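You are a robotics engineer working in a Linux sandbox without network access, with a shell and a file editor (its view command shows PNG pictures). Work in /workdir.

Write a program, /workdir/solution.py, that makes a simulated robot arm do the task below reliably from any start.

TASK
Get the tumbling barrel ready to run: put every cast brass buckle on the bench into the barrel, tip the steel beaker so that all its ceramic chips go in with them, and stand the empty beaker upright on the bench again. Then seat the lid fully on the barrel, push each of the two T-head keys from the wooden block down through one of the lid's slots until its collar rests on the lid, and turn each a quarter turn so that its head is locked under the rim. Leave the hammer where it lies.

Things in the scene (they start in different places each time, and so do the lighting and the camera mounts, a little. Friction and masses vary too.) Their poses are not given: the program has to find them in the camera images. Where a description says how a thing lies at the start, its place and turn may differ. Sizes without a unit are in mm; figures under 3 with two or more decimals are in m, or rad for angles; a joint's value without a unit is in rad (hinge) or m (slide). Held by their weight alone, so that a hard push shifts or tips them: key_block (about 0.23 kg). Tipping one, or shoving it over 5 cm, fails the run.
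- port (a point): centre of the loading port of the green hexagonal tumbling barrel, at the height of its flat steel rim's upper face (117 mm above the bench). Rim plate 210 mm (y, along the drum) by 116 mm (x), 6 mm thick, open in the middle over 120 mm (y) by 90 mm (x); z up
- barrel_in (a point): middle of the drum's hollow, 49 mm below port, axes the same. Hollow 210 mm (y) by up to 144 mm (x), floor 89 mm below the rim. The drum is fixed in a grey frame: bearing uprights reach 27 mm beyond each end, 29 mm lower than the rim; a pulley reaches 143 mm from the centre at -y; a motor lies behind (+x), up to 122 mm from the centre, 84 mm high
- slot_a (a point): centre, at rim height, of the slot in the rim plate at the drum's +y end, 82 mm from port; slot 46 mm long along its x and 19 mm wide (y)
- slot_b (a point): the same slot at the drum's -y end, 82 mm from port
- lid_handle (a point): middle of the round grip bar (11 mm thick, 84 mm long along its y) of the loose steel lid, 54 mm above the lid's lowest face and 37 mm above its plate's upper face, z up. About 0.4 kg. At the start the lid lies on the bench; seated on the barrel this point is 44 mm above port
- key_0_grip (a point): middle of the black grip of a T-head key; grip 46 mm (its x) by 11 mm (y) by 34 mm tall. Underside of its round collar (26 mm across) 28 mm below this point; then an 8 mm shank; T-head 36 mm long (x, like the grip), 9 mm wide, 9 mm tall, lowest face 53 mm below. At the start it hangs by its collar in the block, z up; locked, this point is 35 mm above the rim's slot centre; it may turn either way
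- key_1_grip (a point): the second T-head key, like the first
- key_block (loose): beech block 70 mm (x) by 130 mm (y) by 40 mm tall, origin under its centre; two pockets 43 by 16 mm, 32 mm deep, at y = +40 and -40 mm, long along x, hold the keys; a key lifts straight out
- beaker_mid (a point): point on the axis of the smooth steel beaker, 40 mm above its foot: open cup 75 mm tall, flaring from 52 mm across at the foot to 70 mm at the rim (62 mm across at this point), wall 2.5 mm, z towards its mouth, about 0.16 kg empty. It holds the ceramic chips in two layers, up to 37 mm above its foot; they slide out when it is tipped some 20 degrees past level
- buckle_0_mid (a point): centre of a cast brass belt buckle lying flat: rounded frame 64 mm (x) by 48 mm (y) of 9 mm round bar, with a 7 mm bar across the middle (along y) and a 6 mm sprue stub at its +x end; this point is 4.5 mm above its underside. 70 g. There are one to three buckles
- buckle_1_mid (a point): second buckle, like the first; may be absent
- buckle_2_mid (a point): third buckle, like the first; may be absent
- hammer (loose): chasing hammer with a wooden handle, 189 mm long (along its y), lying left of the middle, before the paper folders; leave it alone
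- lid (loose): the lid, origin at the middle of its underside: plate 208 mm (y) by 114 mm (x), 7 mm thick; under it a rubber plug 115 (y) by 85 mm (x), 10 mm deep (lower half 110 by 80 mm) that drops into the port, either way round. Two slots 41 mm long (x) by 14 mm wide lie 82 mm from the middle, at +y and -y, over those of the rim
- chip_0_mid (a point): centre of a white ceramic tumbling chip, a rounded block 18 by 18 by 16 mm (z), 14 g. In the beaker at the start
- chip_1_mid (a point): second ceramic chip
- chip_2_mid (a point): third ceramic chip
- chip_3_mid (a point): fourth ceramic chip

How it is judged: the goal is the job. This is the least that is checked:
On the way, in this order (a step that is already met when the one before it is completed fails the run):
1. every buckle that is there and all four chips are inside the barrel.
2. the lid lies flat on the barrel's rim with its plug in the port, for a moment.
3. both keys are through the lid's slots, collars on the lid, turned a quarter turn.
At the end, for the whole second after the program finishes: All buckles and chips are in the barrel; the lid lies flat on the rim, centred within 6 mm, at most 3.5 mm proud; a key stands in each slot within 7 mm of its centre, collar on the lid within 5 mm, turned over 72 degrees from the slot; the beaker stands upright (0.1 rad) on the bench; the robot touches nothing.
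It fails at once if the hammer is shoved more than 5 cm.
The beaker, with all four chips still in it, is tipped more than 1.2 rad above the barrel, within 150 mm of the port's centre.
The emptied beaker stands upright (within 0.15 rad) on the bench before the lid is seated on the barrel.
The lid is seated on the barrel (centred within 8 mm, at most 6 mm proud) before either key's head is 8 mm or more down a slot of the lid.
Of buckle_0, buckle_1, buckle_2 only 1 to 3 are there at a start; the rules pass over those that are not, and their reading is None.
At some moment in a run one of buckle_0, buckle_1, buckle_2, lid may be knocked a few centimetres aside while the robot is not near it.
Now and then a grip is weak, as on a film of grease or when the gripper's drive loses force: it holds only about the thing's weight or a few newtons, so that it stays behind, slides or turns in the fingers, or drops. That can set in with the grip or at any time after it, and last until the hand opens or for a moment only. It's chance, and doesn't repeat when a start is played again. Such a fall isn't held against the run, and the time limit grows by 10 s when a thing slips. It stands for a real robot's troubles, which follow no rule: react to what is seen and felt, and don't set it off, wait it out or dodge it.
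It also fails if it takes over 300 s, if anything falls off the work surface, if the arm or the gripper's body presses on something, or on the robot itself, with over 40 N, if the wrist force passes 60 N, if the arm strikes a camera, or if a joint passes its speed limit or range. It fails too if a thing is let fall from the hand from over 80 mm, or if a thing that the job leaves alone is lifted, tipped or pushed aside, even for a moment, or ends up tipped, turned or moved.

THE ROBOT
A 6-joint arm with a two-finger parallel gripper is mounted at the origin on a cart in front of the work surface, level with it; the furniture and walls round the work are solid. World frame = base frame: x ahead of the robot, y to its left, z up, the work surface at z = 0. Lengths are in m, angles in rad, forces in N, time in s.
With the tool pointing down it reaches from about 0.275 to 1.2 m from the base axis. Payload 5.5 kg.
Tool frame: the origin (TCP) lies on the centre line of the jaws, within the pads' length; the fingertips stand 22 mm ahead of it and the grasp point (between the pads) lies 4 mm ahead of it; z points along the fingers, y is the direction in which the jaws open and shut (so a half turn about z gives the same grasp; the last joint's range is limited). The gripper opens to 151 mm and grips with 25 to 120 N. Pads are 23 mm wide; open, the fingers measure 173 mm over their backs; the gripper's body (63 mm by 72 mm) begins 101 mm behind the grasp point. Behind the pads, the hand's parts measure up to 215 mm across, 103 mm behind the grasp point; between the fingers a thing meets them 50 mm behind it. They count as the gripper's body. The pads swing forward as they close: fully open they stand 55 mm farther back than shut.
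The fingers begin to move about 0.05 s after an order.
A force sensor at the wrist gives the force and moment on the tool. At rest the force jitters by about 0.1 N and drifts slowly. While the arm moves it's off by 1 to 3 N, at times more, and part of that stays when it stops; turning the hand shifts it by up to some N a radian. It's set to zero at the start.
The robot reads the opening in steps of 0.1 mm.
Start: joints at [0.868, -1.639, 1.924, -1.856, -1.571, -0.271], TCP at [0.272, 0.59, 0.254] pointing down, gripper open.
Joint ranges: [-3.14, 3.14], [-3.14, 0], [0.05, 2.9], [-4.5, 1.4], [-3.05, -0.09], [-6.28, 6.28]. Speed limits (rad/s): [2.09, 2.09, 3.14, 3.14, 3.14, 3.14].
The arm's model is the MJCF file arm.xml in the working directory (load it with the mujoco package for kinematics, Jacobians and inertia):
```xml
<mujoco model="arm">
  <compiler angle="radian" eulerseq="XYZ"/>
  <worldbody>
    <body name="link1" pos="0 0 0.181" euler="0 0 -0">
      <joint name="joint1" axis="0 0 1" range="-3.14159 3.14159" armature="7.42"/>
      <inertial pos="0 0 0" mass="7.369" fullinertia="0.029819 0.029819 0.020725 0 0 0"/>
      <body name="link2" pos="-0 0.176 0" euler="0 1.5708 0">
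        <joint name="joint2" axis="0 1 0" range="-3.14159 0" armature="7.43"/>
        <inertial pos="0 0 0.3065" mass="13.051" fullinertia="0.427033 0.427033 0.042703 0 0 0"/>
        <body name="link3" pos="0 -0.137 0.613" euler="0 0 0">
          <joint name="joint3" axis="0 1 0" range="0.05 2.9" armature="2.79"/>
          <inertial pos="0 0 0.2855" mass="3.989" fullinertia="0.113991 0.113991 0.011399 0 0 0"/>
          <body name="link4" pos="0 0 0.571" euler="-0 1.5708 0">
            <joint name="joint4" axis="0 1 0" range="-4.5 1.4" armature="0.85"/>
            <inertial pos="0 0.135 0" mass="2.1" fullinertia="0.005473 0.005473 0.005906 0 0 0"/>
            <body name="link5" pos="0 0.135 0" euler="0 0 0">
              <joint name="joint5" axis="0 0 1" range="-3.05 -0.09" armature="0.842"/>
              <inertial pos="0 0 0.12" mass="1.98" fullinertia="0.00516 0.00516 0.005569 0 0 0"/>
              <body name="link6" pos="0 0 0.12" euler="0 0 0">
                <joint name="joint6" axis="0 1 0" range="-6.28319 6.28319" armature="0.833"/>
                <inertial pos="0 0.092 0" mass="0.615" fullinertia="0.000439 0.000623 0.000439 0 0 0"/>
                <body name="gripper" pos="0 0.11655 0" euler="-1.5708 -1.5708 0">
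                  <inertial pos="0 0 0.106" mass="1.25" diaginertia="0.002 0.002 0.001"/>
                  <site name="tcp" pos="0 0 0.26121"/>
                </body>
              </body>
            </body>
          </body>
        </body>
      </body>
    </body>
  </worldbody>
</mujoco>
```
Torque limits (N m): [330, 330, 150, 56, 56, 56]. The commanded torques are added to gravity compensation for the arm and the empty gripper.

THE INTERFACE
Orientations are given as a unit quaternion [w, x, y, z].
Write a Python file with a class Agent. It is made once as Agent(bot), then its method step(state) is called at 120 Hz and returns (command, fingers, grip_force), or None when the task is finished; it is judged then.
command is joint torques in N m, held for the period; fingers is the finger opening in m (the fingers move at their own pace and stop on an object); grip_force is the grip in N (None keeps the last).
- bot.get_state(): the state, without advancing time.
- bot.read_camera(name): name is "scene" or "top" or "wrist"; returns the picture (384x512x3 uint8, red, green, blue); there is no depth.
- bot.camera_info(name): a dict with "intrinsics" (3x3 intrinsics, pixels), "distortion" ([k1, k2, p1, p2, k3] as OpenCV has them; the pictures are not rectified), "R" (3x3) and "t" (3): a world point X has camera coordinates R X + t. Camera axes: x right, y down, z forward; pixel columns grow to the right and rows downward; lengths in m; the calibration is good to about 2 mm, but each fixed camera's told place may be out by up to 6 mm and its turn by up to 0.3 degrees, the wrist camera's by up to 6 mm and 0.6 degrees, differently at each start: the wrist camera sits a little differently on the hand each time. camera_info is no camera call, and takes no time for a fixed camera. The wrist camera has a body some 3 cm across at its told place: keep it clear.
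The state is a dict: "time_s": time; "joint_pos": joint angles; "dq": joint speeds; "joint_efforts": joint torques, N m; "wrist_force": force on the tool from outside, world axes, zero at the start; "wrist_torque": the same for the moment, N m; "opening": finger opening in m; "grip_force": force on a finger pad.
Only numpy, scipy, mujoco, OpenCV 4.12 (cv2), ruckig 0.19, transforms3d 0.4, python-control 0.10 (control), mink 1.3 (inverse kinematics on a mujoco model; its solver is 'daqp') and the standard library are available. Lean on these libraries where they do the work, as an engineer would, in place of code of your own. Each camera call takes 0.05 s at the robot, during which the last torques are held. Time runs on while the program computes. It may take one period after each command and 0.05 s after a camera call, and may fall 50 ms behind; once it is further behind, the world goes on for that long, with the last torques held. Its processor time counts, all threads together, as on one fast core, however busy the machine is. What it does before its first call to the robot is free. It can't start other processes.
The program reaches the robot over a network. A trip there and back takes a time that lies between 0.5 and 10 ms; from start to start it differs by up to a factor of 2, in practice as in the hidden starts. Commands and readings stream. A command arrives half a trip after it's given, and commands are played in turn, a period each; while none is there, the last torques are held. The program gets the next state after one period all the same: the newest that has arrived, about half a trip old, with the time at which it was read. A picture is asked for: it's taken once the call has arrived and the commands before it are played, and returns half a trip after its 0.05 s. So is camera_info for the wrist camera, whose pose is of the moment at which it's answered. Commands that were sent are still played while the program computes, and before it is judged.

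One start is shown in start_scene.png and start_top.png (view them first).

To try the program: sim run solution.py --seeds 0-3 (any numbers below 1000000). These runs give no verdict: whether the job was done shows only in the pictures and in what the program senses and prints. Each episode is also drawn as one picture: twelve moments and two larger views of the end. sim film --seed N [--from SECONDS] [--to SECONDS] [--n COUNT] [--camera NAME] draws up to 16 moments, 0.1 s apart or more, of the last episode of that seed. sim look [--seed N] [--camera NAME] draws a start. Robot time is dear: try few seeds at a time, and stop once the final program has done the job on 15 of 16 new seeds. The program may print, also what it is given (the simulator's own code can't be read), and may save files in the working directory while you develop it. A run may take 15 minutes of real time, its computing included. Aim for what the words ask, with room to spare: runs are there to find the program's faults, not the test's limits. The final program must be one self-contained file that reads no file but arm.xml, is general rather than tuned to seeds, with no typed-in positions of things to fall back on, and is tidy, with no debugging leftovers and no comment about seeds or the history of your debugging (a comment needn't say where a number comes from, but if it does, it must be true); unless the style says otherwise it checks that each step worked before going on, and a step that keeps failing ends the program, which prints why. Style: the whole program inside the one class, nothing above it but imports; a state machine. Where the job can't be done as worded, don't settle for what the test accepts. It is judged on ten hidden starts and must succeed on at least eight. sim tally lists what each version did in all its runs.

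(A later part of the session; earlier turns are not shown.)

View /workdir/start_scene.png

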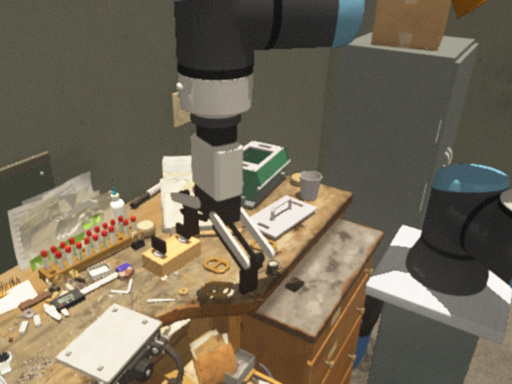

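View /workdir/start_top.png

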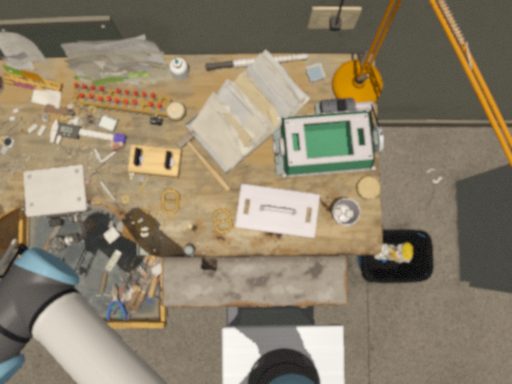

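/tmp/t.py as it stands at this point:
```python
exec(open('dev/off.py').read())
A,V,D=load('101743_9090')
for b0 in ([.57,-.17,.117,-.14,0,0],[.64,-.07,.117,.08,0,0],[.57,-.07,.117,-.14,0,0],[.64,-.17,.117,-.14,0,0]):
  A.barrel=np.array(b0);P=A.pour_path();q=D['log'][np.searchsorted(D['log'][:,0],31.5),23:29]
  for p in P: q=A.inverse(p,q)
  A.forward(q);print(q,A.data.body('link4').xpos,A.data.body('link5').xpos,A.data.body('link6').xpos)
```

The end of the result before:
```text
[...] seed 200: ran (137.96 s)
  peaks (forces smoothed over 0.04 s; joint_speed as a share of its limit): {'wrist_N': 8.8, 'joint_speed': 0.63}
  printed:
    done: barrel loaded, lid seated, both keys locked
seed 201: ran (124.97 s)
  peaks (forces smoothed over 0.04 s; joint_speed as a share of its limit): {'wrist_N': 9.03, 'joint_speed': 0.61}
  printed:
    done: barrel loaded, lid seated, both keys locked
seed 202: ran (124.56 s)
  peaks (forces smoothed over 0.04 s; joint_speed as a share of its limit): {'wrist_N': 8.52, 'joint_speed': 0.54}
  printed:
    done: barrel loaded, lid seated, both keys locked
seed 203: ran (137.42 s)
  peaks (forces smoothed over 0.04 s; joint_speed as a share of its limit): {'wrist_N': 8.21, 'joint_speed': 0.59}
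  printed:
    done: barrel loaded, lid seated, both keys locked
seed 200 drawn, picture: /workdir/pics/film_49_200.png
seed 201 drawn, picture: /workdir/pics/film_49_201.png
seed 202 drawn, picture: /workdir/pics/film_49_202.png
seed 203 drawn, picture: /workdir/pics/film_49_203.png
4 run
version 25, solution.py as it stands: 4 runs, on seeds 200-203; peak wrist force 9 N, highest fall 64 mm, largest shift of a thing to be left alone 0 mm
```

```bash
cd /workdir && cat > dev/ends.py <<'E'
import sys,cv2,numpy as np,glob,os,subprocess
rows=[]
for s in sys.argv[1:]:
    f=sorted(glob.glob('pics/film_*_%s.png'%s),key=os.path.getmtime)[-1];im=cv2.imread(f)
    w=cv2.resize(im[675:1125,:600],(440,330));sc=cv2.resize(im[450+50:450+182,900+70:900+246],(440,330),interpolation=cv2.INTER_CUBIC)
    st=cv2.resize(im[50:182,300+70:300+246],(440,330),interpolation=cv2.INTER_CUBIC)
    r=np.hstack([st,sc,w]);cv2.putText(r,s,(4,24),0,.8,(0,255,255),2);rows.append(r)
cv2.imwrite('/tmp/a.png',np.vstack(rows))
E
python3 dev/ends.py 200 201 202 203
```

View /tmp/a.png

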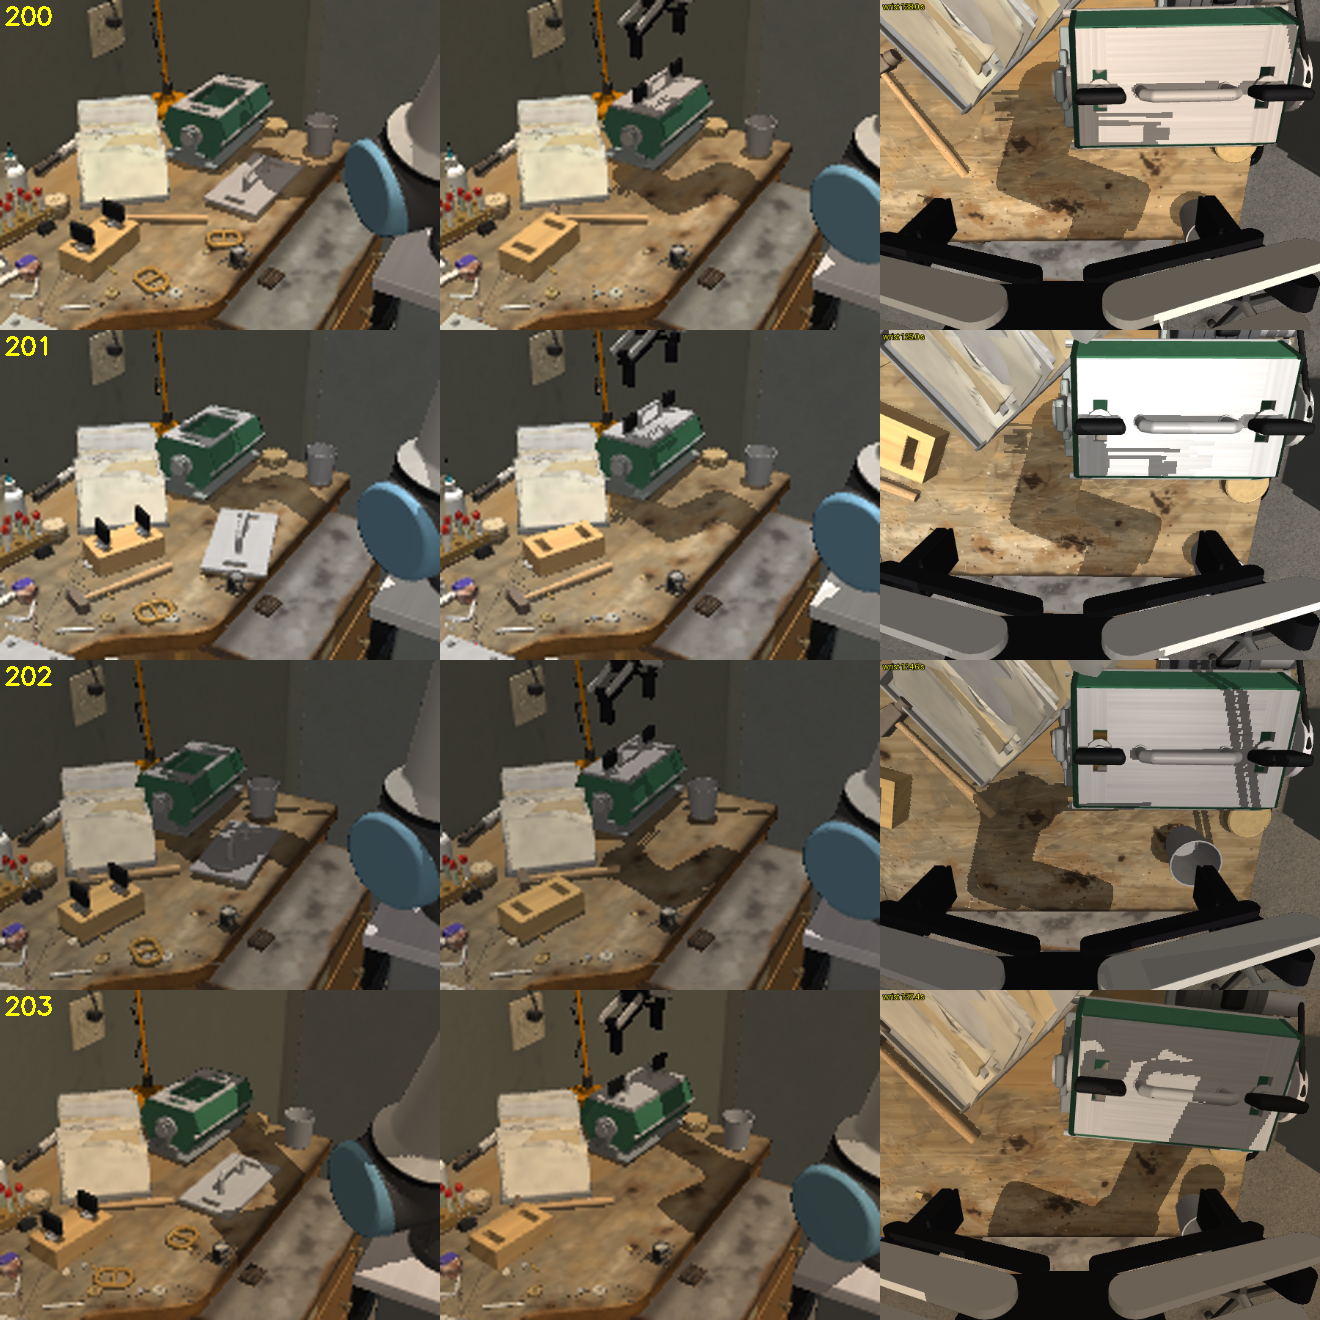

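```bash
cd /workdir && sim run solution.py --seeds 204-207 | grep -v drawn; sim tally | tail -1; python3 dev/ends.py 204 205 206 207
```

View /tmp/a.png

```text
seed 204: ran (161.4 s)
  peaks (forces smoothed over 0.04 s; joint_speed as a share of its limit): {'wrist_N': 8.43, 'joint_speed': 0.61}
  printed:
    52.2 s: a buckle slipped on its way into the drum; going to seek_buckle
    done: barrel loaded, lid seated, both keys locked
seed 205: ran (124.16 s)
  peaks (forces smoothed over 0.04 s; joint_speed as a share of its limit): {'wrist_N': 9.44, 'joint_speed': 0.63}
  printed:
    done: barrel loaded, lid seated, both keys locked
seed 206: ran (137.83 s)
  peaks (forces smoothed over 0.04 s; joint_speed as a share of its limit): {'wrist_N': 9.87, 'joint_speed': 0.59}
  printed:
    done: barrel loaded, lid seated, both keys locked
seed 207: ran (136.94 s)
  peaks (forces smoothed over 0.04 s; joint_speed as a share of its limit): {'wrist_N': 8.41, 'joint_speed': 0.63}
  printed:
    done: barrel loaded, lid seated, both keys locked
4 run
version 25, solution.py as it stands: 8 runs, on seeds 200-207; peak wrist force 10 N, highest fall 67 mm, largest shift of a thing to be left alone 0 mm
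```

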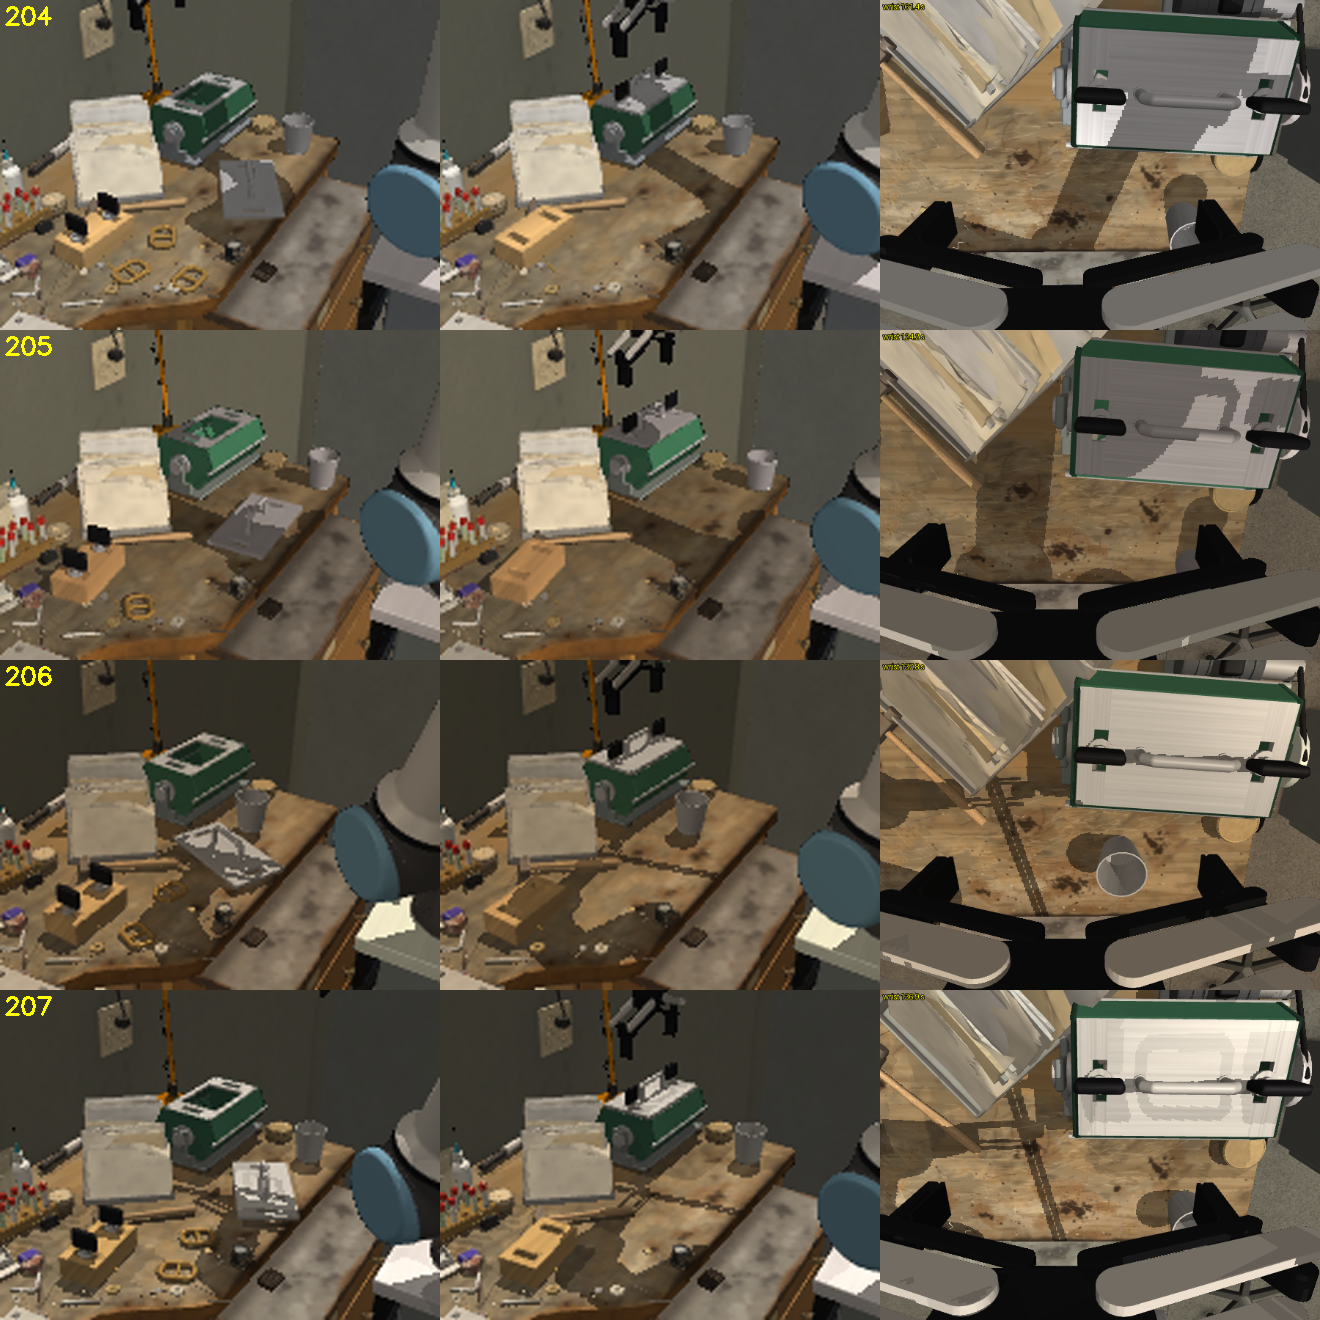

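```bash
cd /workdir && sim run solution.py --seeds 208-211 | grep -v drawn; sim tally | tail -1; python3 dev/ends.py 208 209 210 211
```

View /tmp/a.png

```text
seed 208: ran (151.45 s)
  peaks (forces smoothed over 0.04 s; joint_speed as a share of its limit): {'wrist_N': 8.8, 'joint_speed': 0.6}
  printed:
    40.5 s: no firm grip on a buckle; going to seek_buckle
    done: barrel loaded, lid seated, both keys locked
seed 209: ran (154.77 s)
  peaks (forces smoothed over 0.04 s; joint_speed as a share of its limit): {'wrist_N': 9.19, 'joint_speed': 0.55}
  printed:
    103.8 s: no firm grip on a key; going to find_key
    129.4 s: no firm grip on a key; going to find_key
    135.2 s: no firm grip on a key; going to find_key
    done: barrel loaded, lid seated, both keys locked
seed 210: ran (150.28 s)
  peaks (forces smoothed over 0.04 s; joint_speed as a share of its limit): {'wrist_N': 9.04, 'joint_speed': 0.58}
  printed:
    done: barrel loaded, lid seated, both keys locked
seed 211: ran (123.84 s)
  peaks (forces smoothed over 0.04 s; joint_speed as a share of its limit): {'wrist_N': 9.21, 'joint_speed': 0.61}
  printed:
    done: barrel loaded, lid seated, both keys locked
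4 run
version 25, solution.py as it stands: 12 runs, on seeds 200-211; peak wrist force 10 N, highest fall 67 mm, largest shift of a thing to be left alone 0 mm
```

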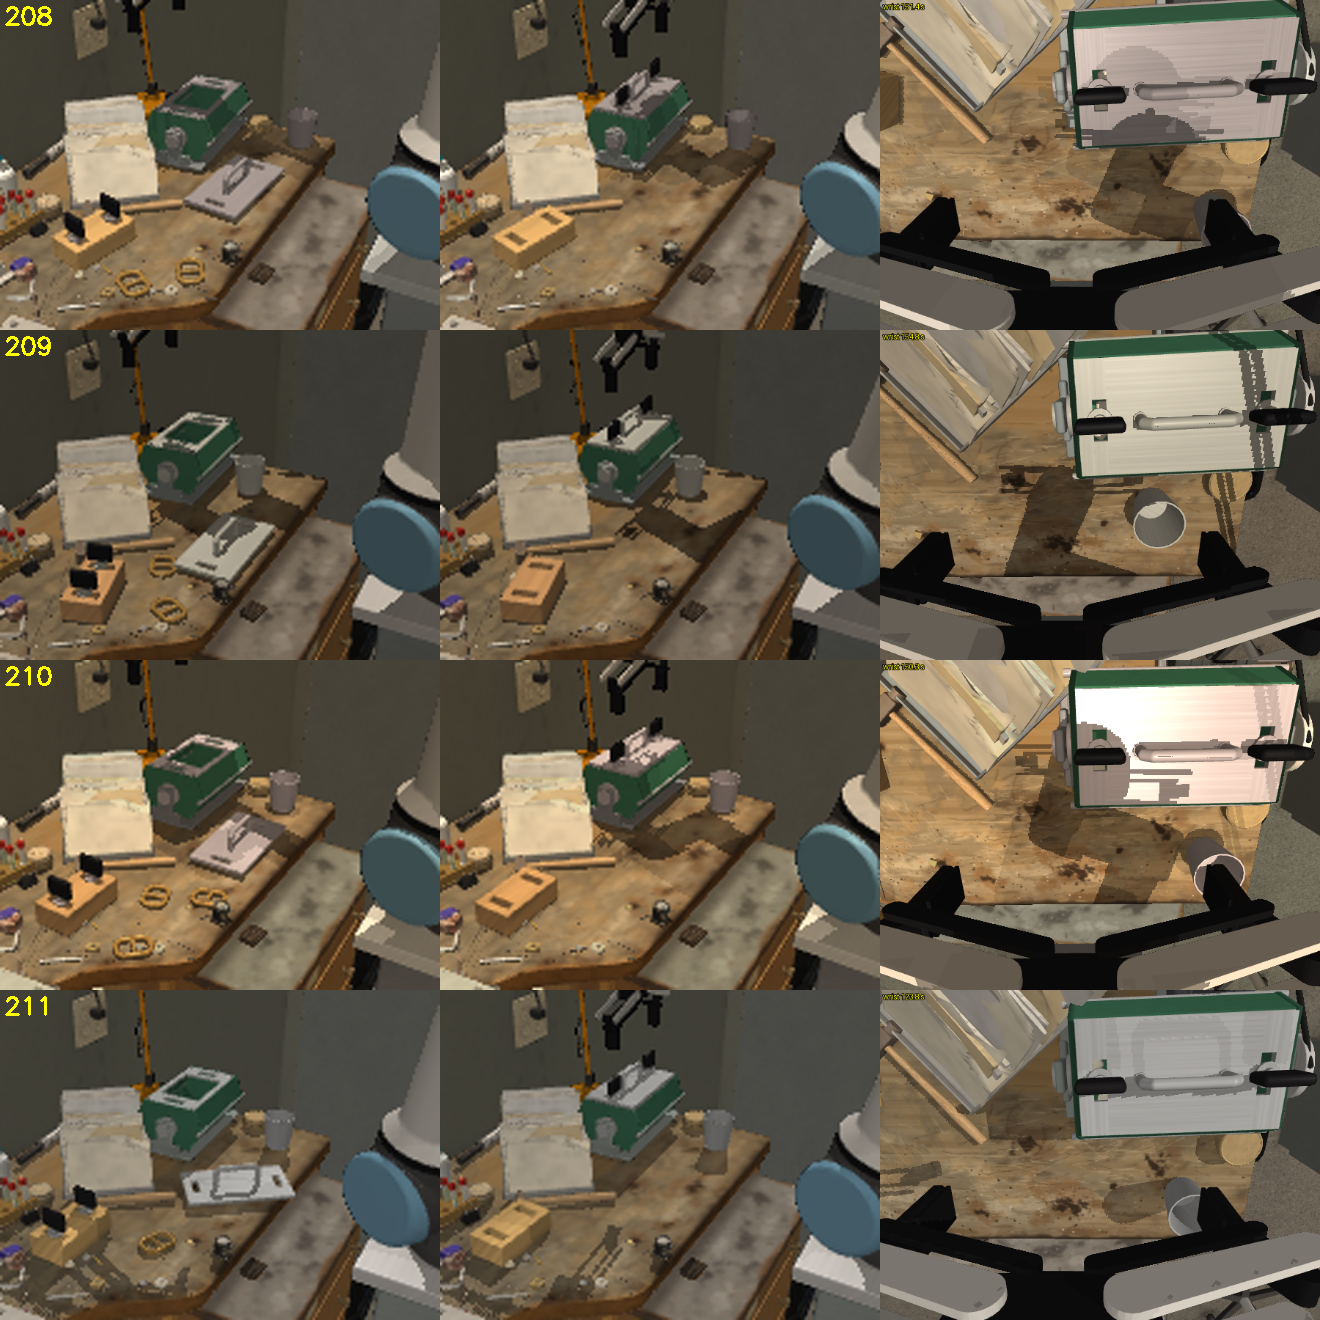

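```bash
cd /workdir && a=$(sim film --seed 209 --from 98.5 --to 110 --n 16 --camera wrist | awk '{print $2}'); cp $a /tmp/b.png; a=$(sim film --seed 209 --from 124.5 --to 141 --n 16 --camera wrist | awk '{print $2}'); cp $a /tmp/c.png; sim run solution.py --seeds 212-215 | grep -v drawn; sim tally | tail -1; python3 dev/ends.py 212 213 214 215
```

View /tmp/a.png

View /tmp/c.png

```text
seed 212: ran (149.73 s)
  peaks (forces smoothed over 0.04 s; joint_speed as a share of its limit): {'wrist_N': 9.16, 'joint_speed': 0.6}
  printed:
    done: barrel loaded, lid seated, both keys locked
seed 213: ran (151.18 s)
  peaks (forces smoothed over 0.04 s; joint_speed as a share of its limit): {'wrist_N': 8.78, 'joint_speed': 0.63}
  printed:
    27.3 s: no firm grip on a buckle; going to seek_buckle
    done: barrel loaded, lid seated, both keys locked
seed 214: ran (151.31 s)
  peaks (forces smoothed over 0.04 s; joint_speed as a share of its limit): {'wrist_N': 8.97, 'joint_speed': 0.53}
  printed:
    done: barrel loaded, lid seated, both keys locked
seed 215: ran (135.04 s)
  peaks (forces smoothed over 0.04 s; joint_speed as a share of its limit): {'wrist_N': 8.24, 'joint_speed': 0.56}
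  printed:
    111.9 s: a key slipped on its way; going to park_key
    done: barrel loaded, lid seated, both keys locked
4 run
version 25, solution.py as it stands: 16 runs, on seeds 200-215; peak wrist force 10 N, highest fall 80 mm, largest shift of a thing to be left alone 0 mm
```

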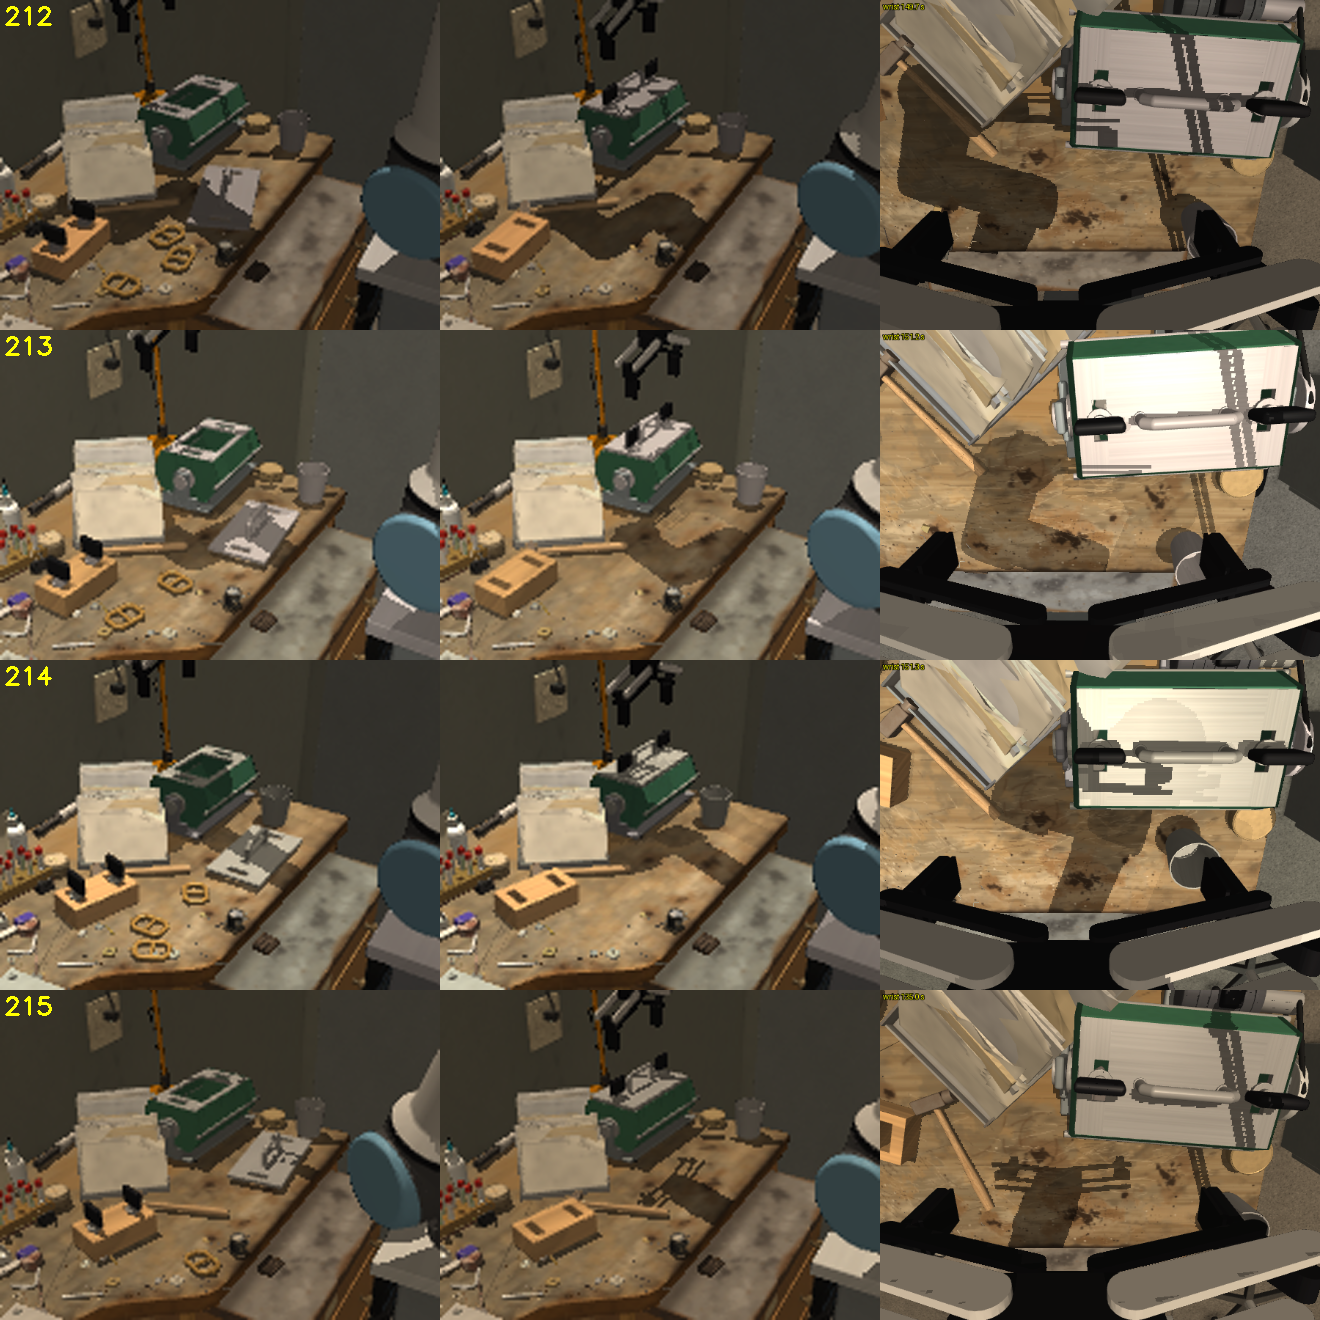

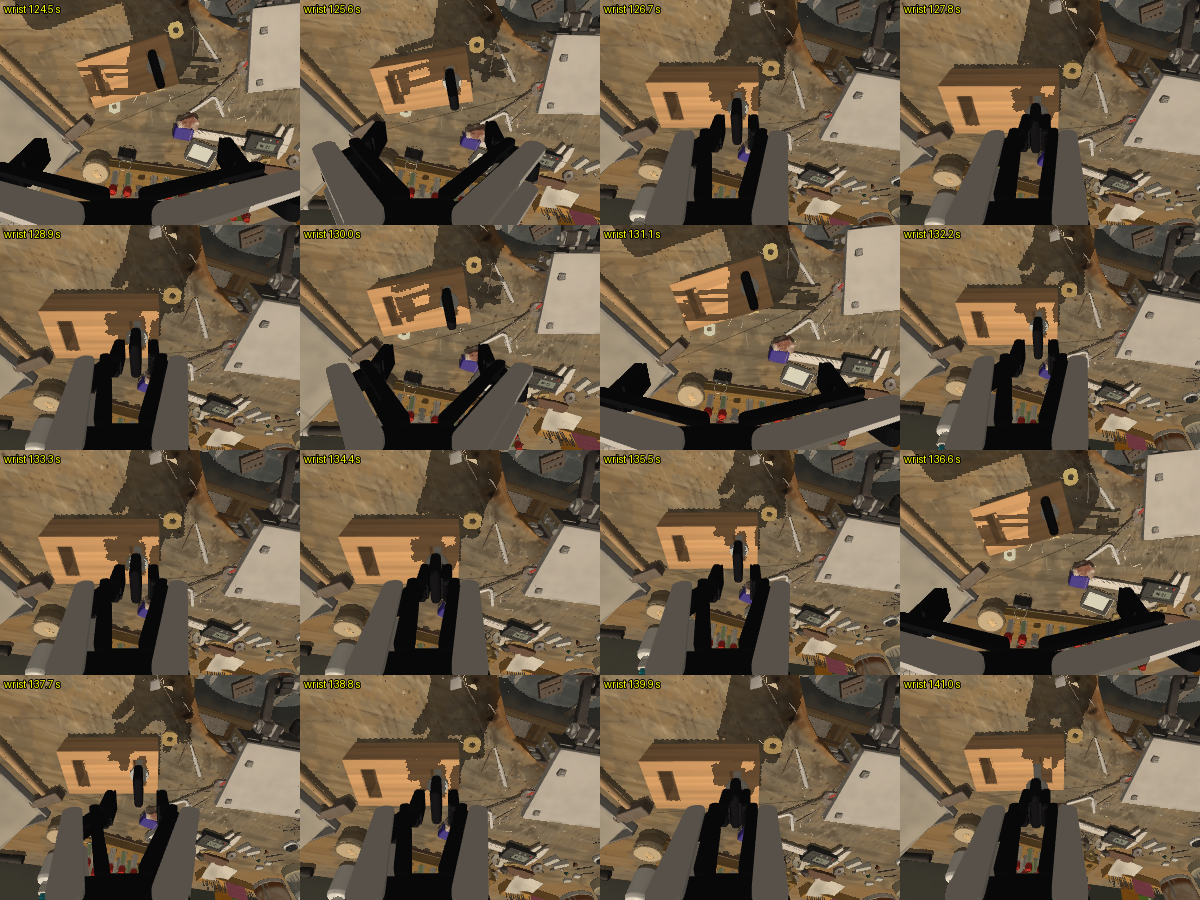

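```bash
cd /workdir && cat > /tmp/t.py <<'E'
import subprocess,cv2,numpy as np
rows=[]
for s,t0 in ((212,78.5),(213,80),(214,80),(215,52.5)):
    p=subprocess.check_output(f'sim film --seed {s} --from {t0} --to {t0+7.5} --n 16 --camera wrist',shell=True,text=True).split()[-1]
    im=cv2.imread(p);row=[]
    for k in range(16):
        x=im[k//4*225+40:k//4*225+180,k%4*300+90:k%4*300+190];x=(255*(x/255.)**.55).astype('uint8').copy();cv2.putText(x,'%.1f'%(t0+.5*k),(2,135),0,.45,(0,255,255));row.append(x)
    rows.append(np.hstack(row))
cv2.imwrite('/tmp/a.png',np.vstack(rows))
E
python3 /tmp/t.py; a=$(sim film --seed 215 --from 109 --to 120 --n 16 --camera wrist | awk '{print $2}'); cp $a /tmp/b.png
```

View /tmp/a.png

View /tmp/b.png

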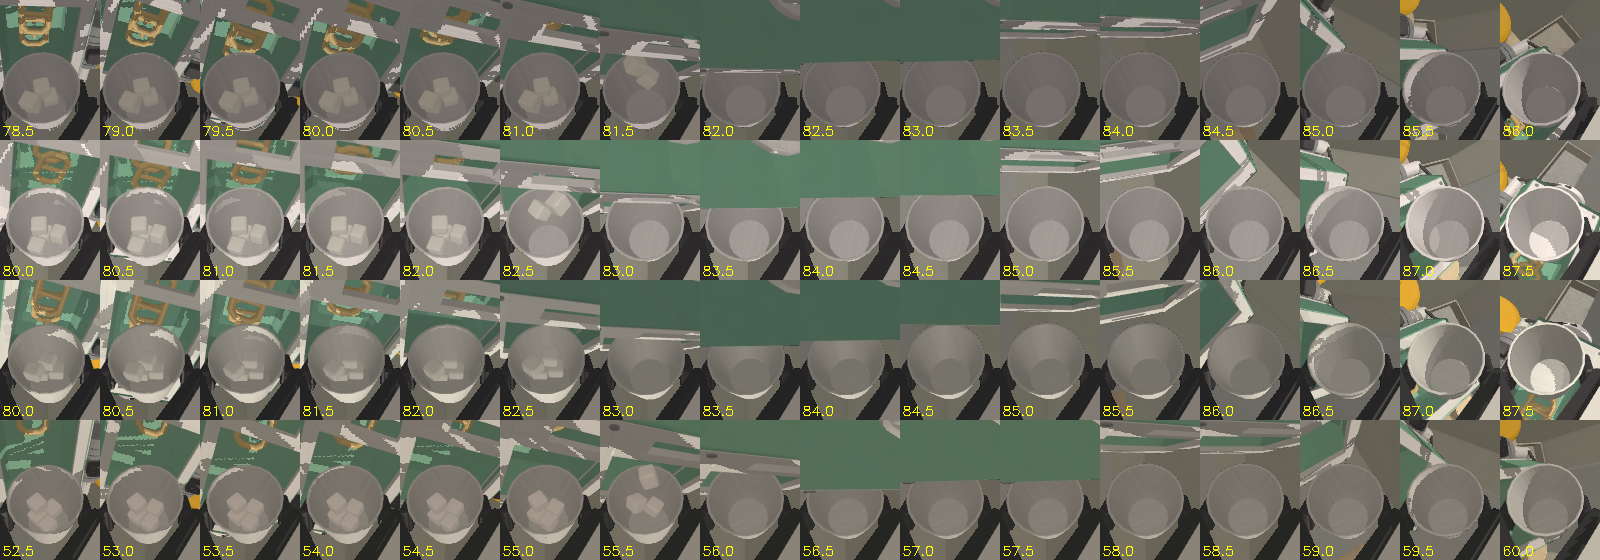

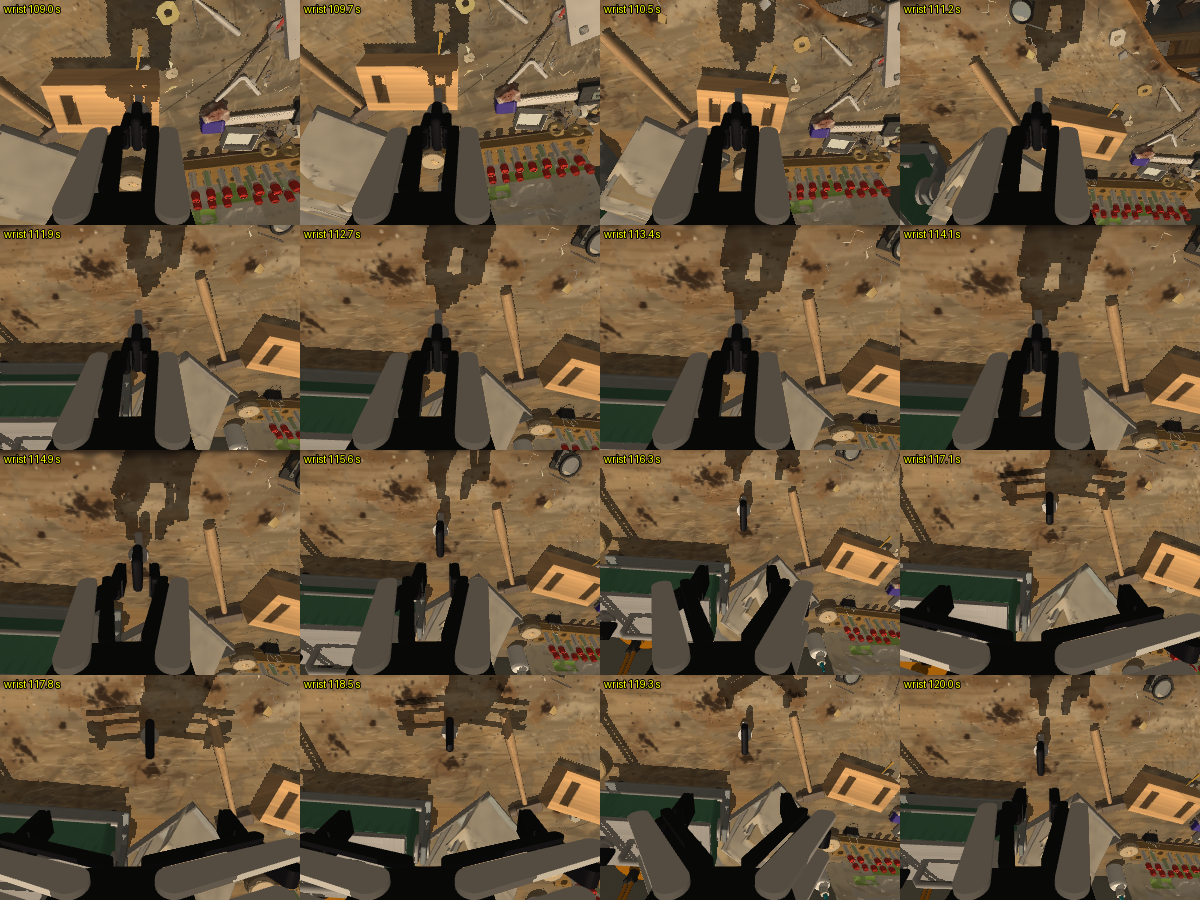

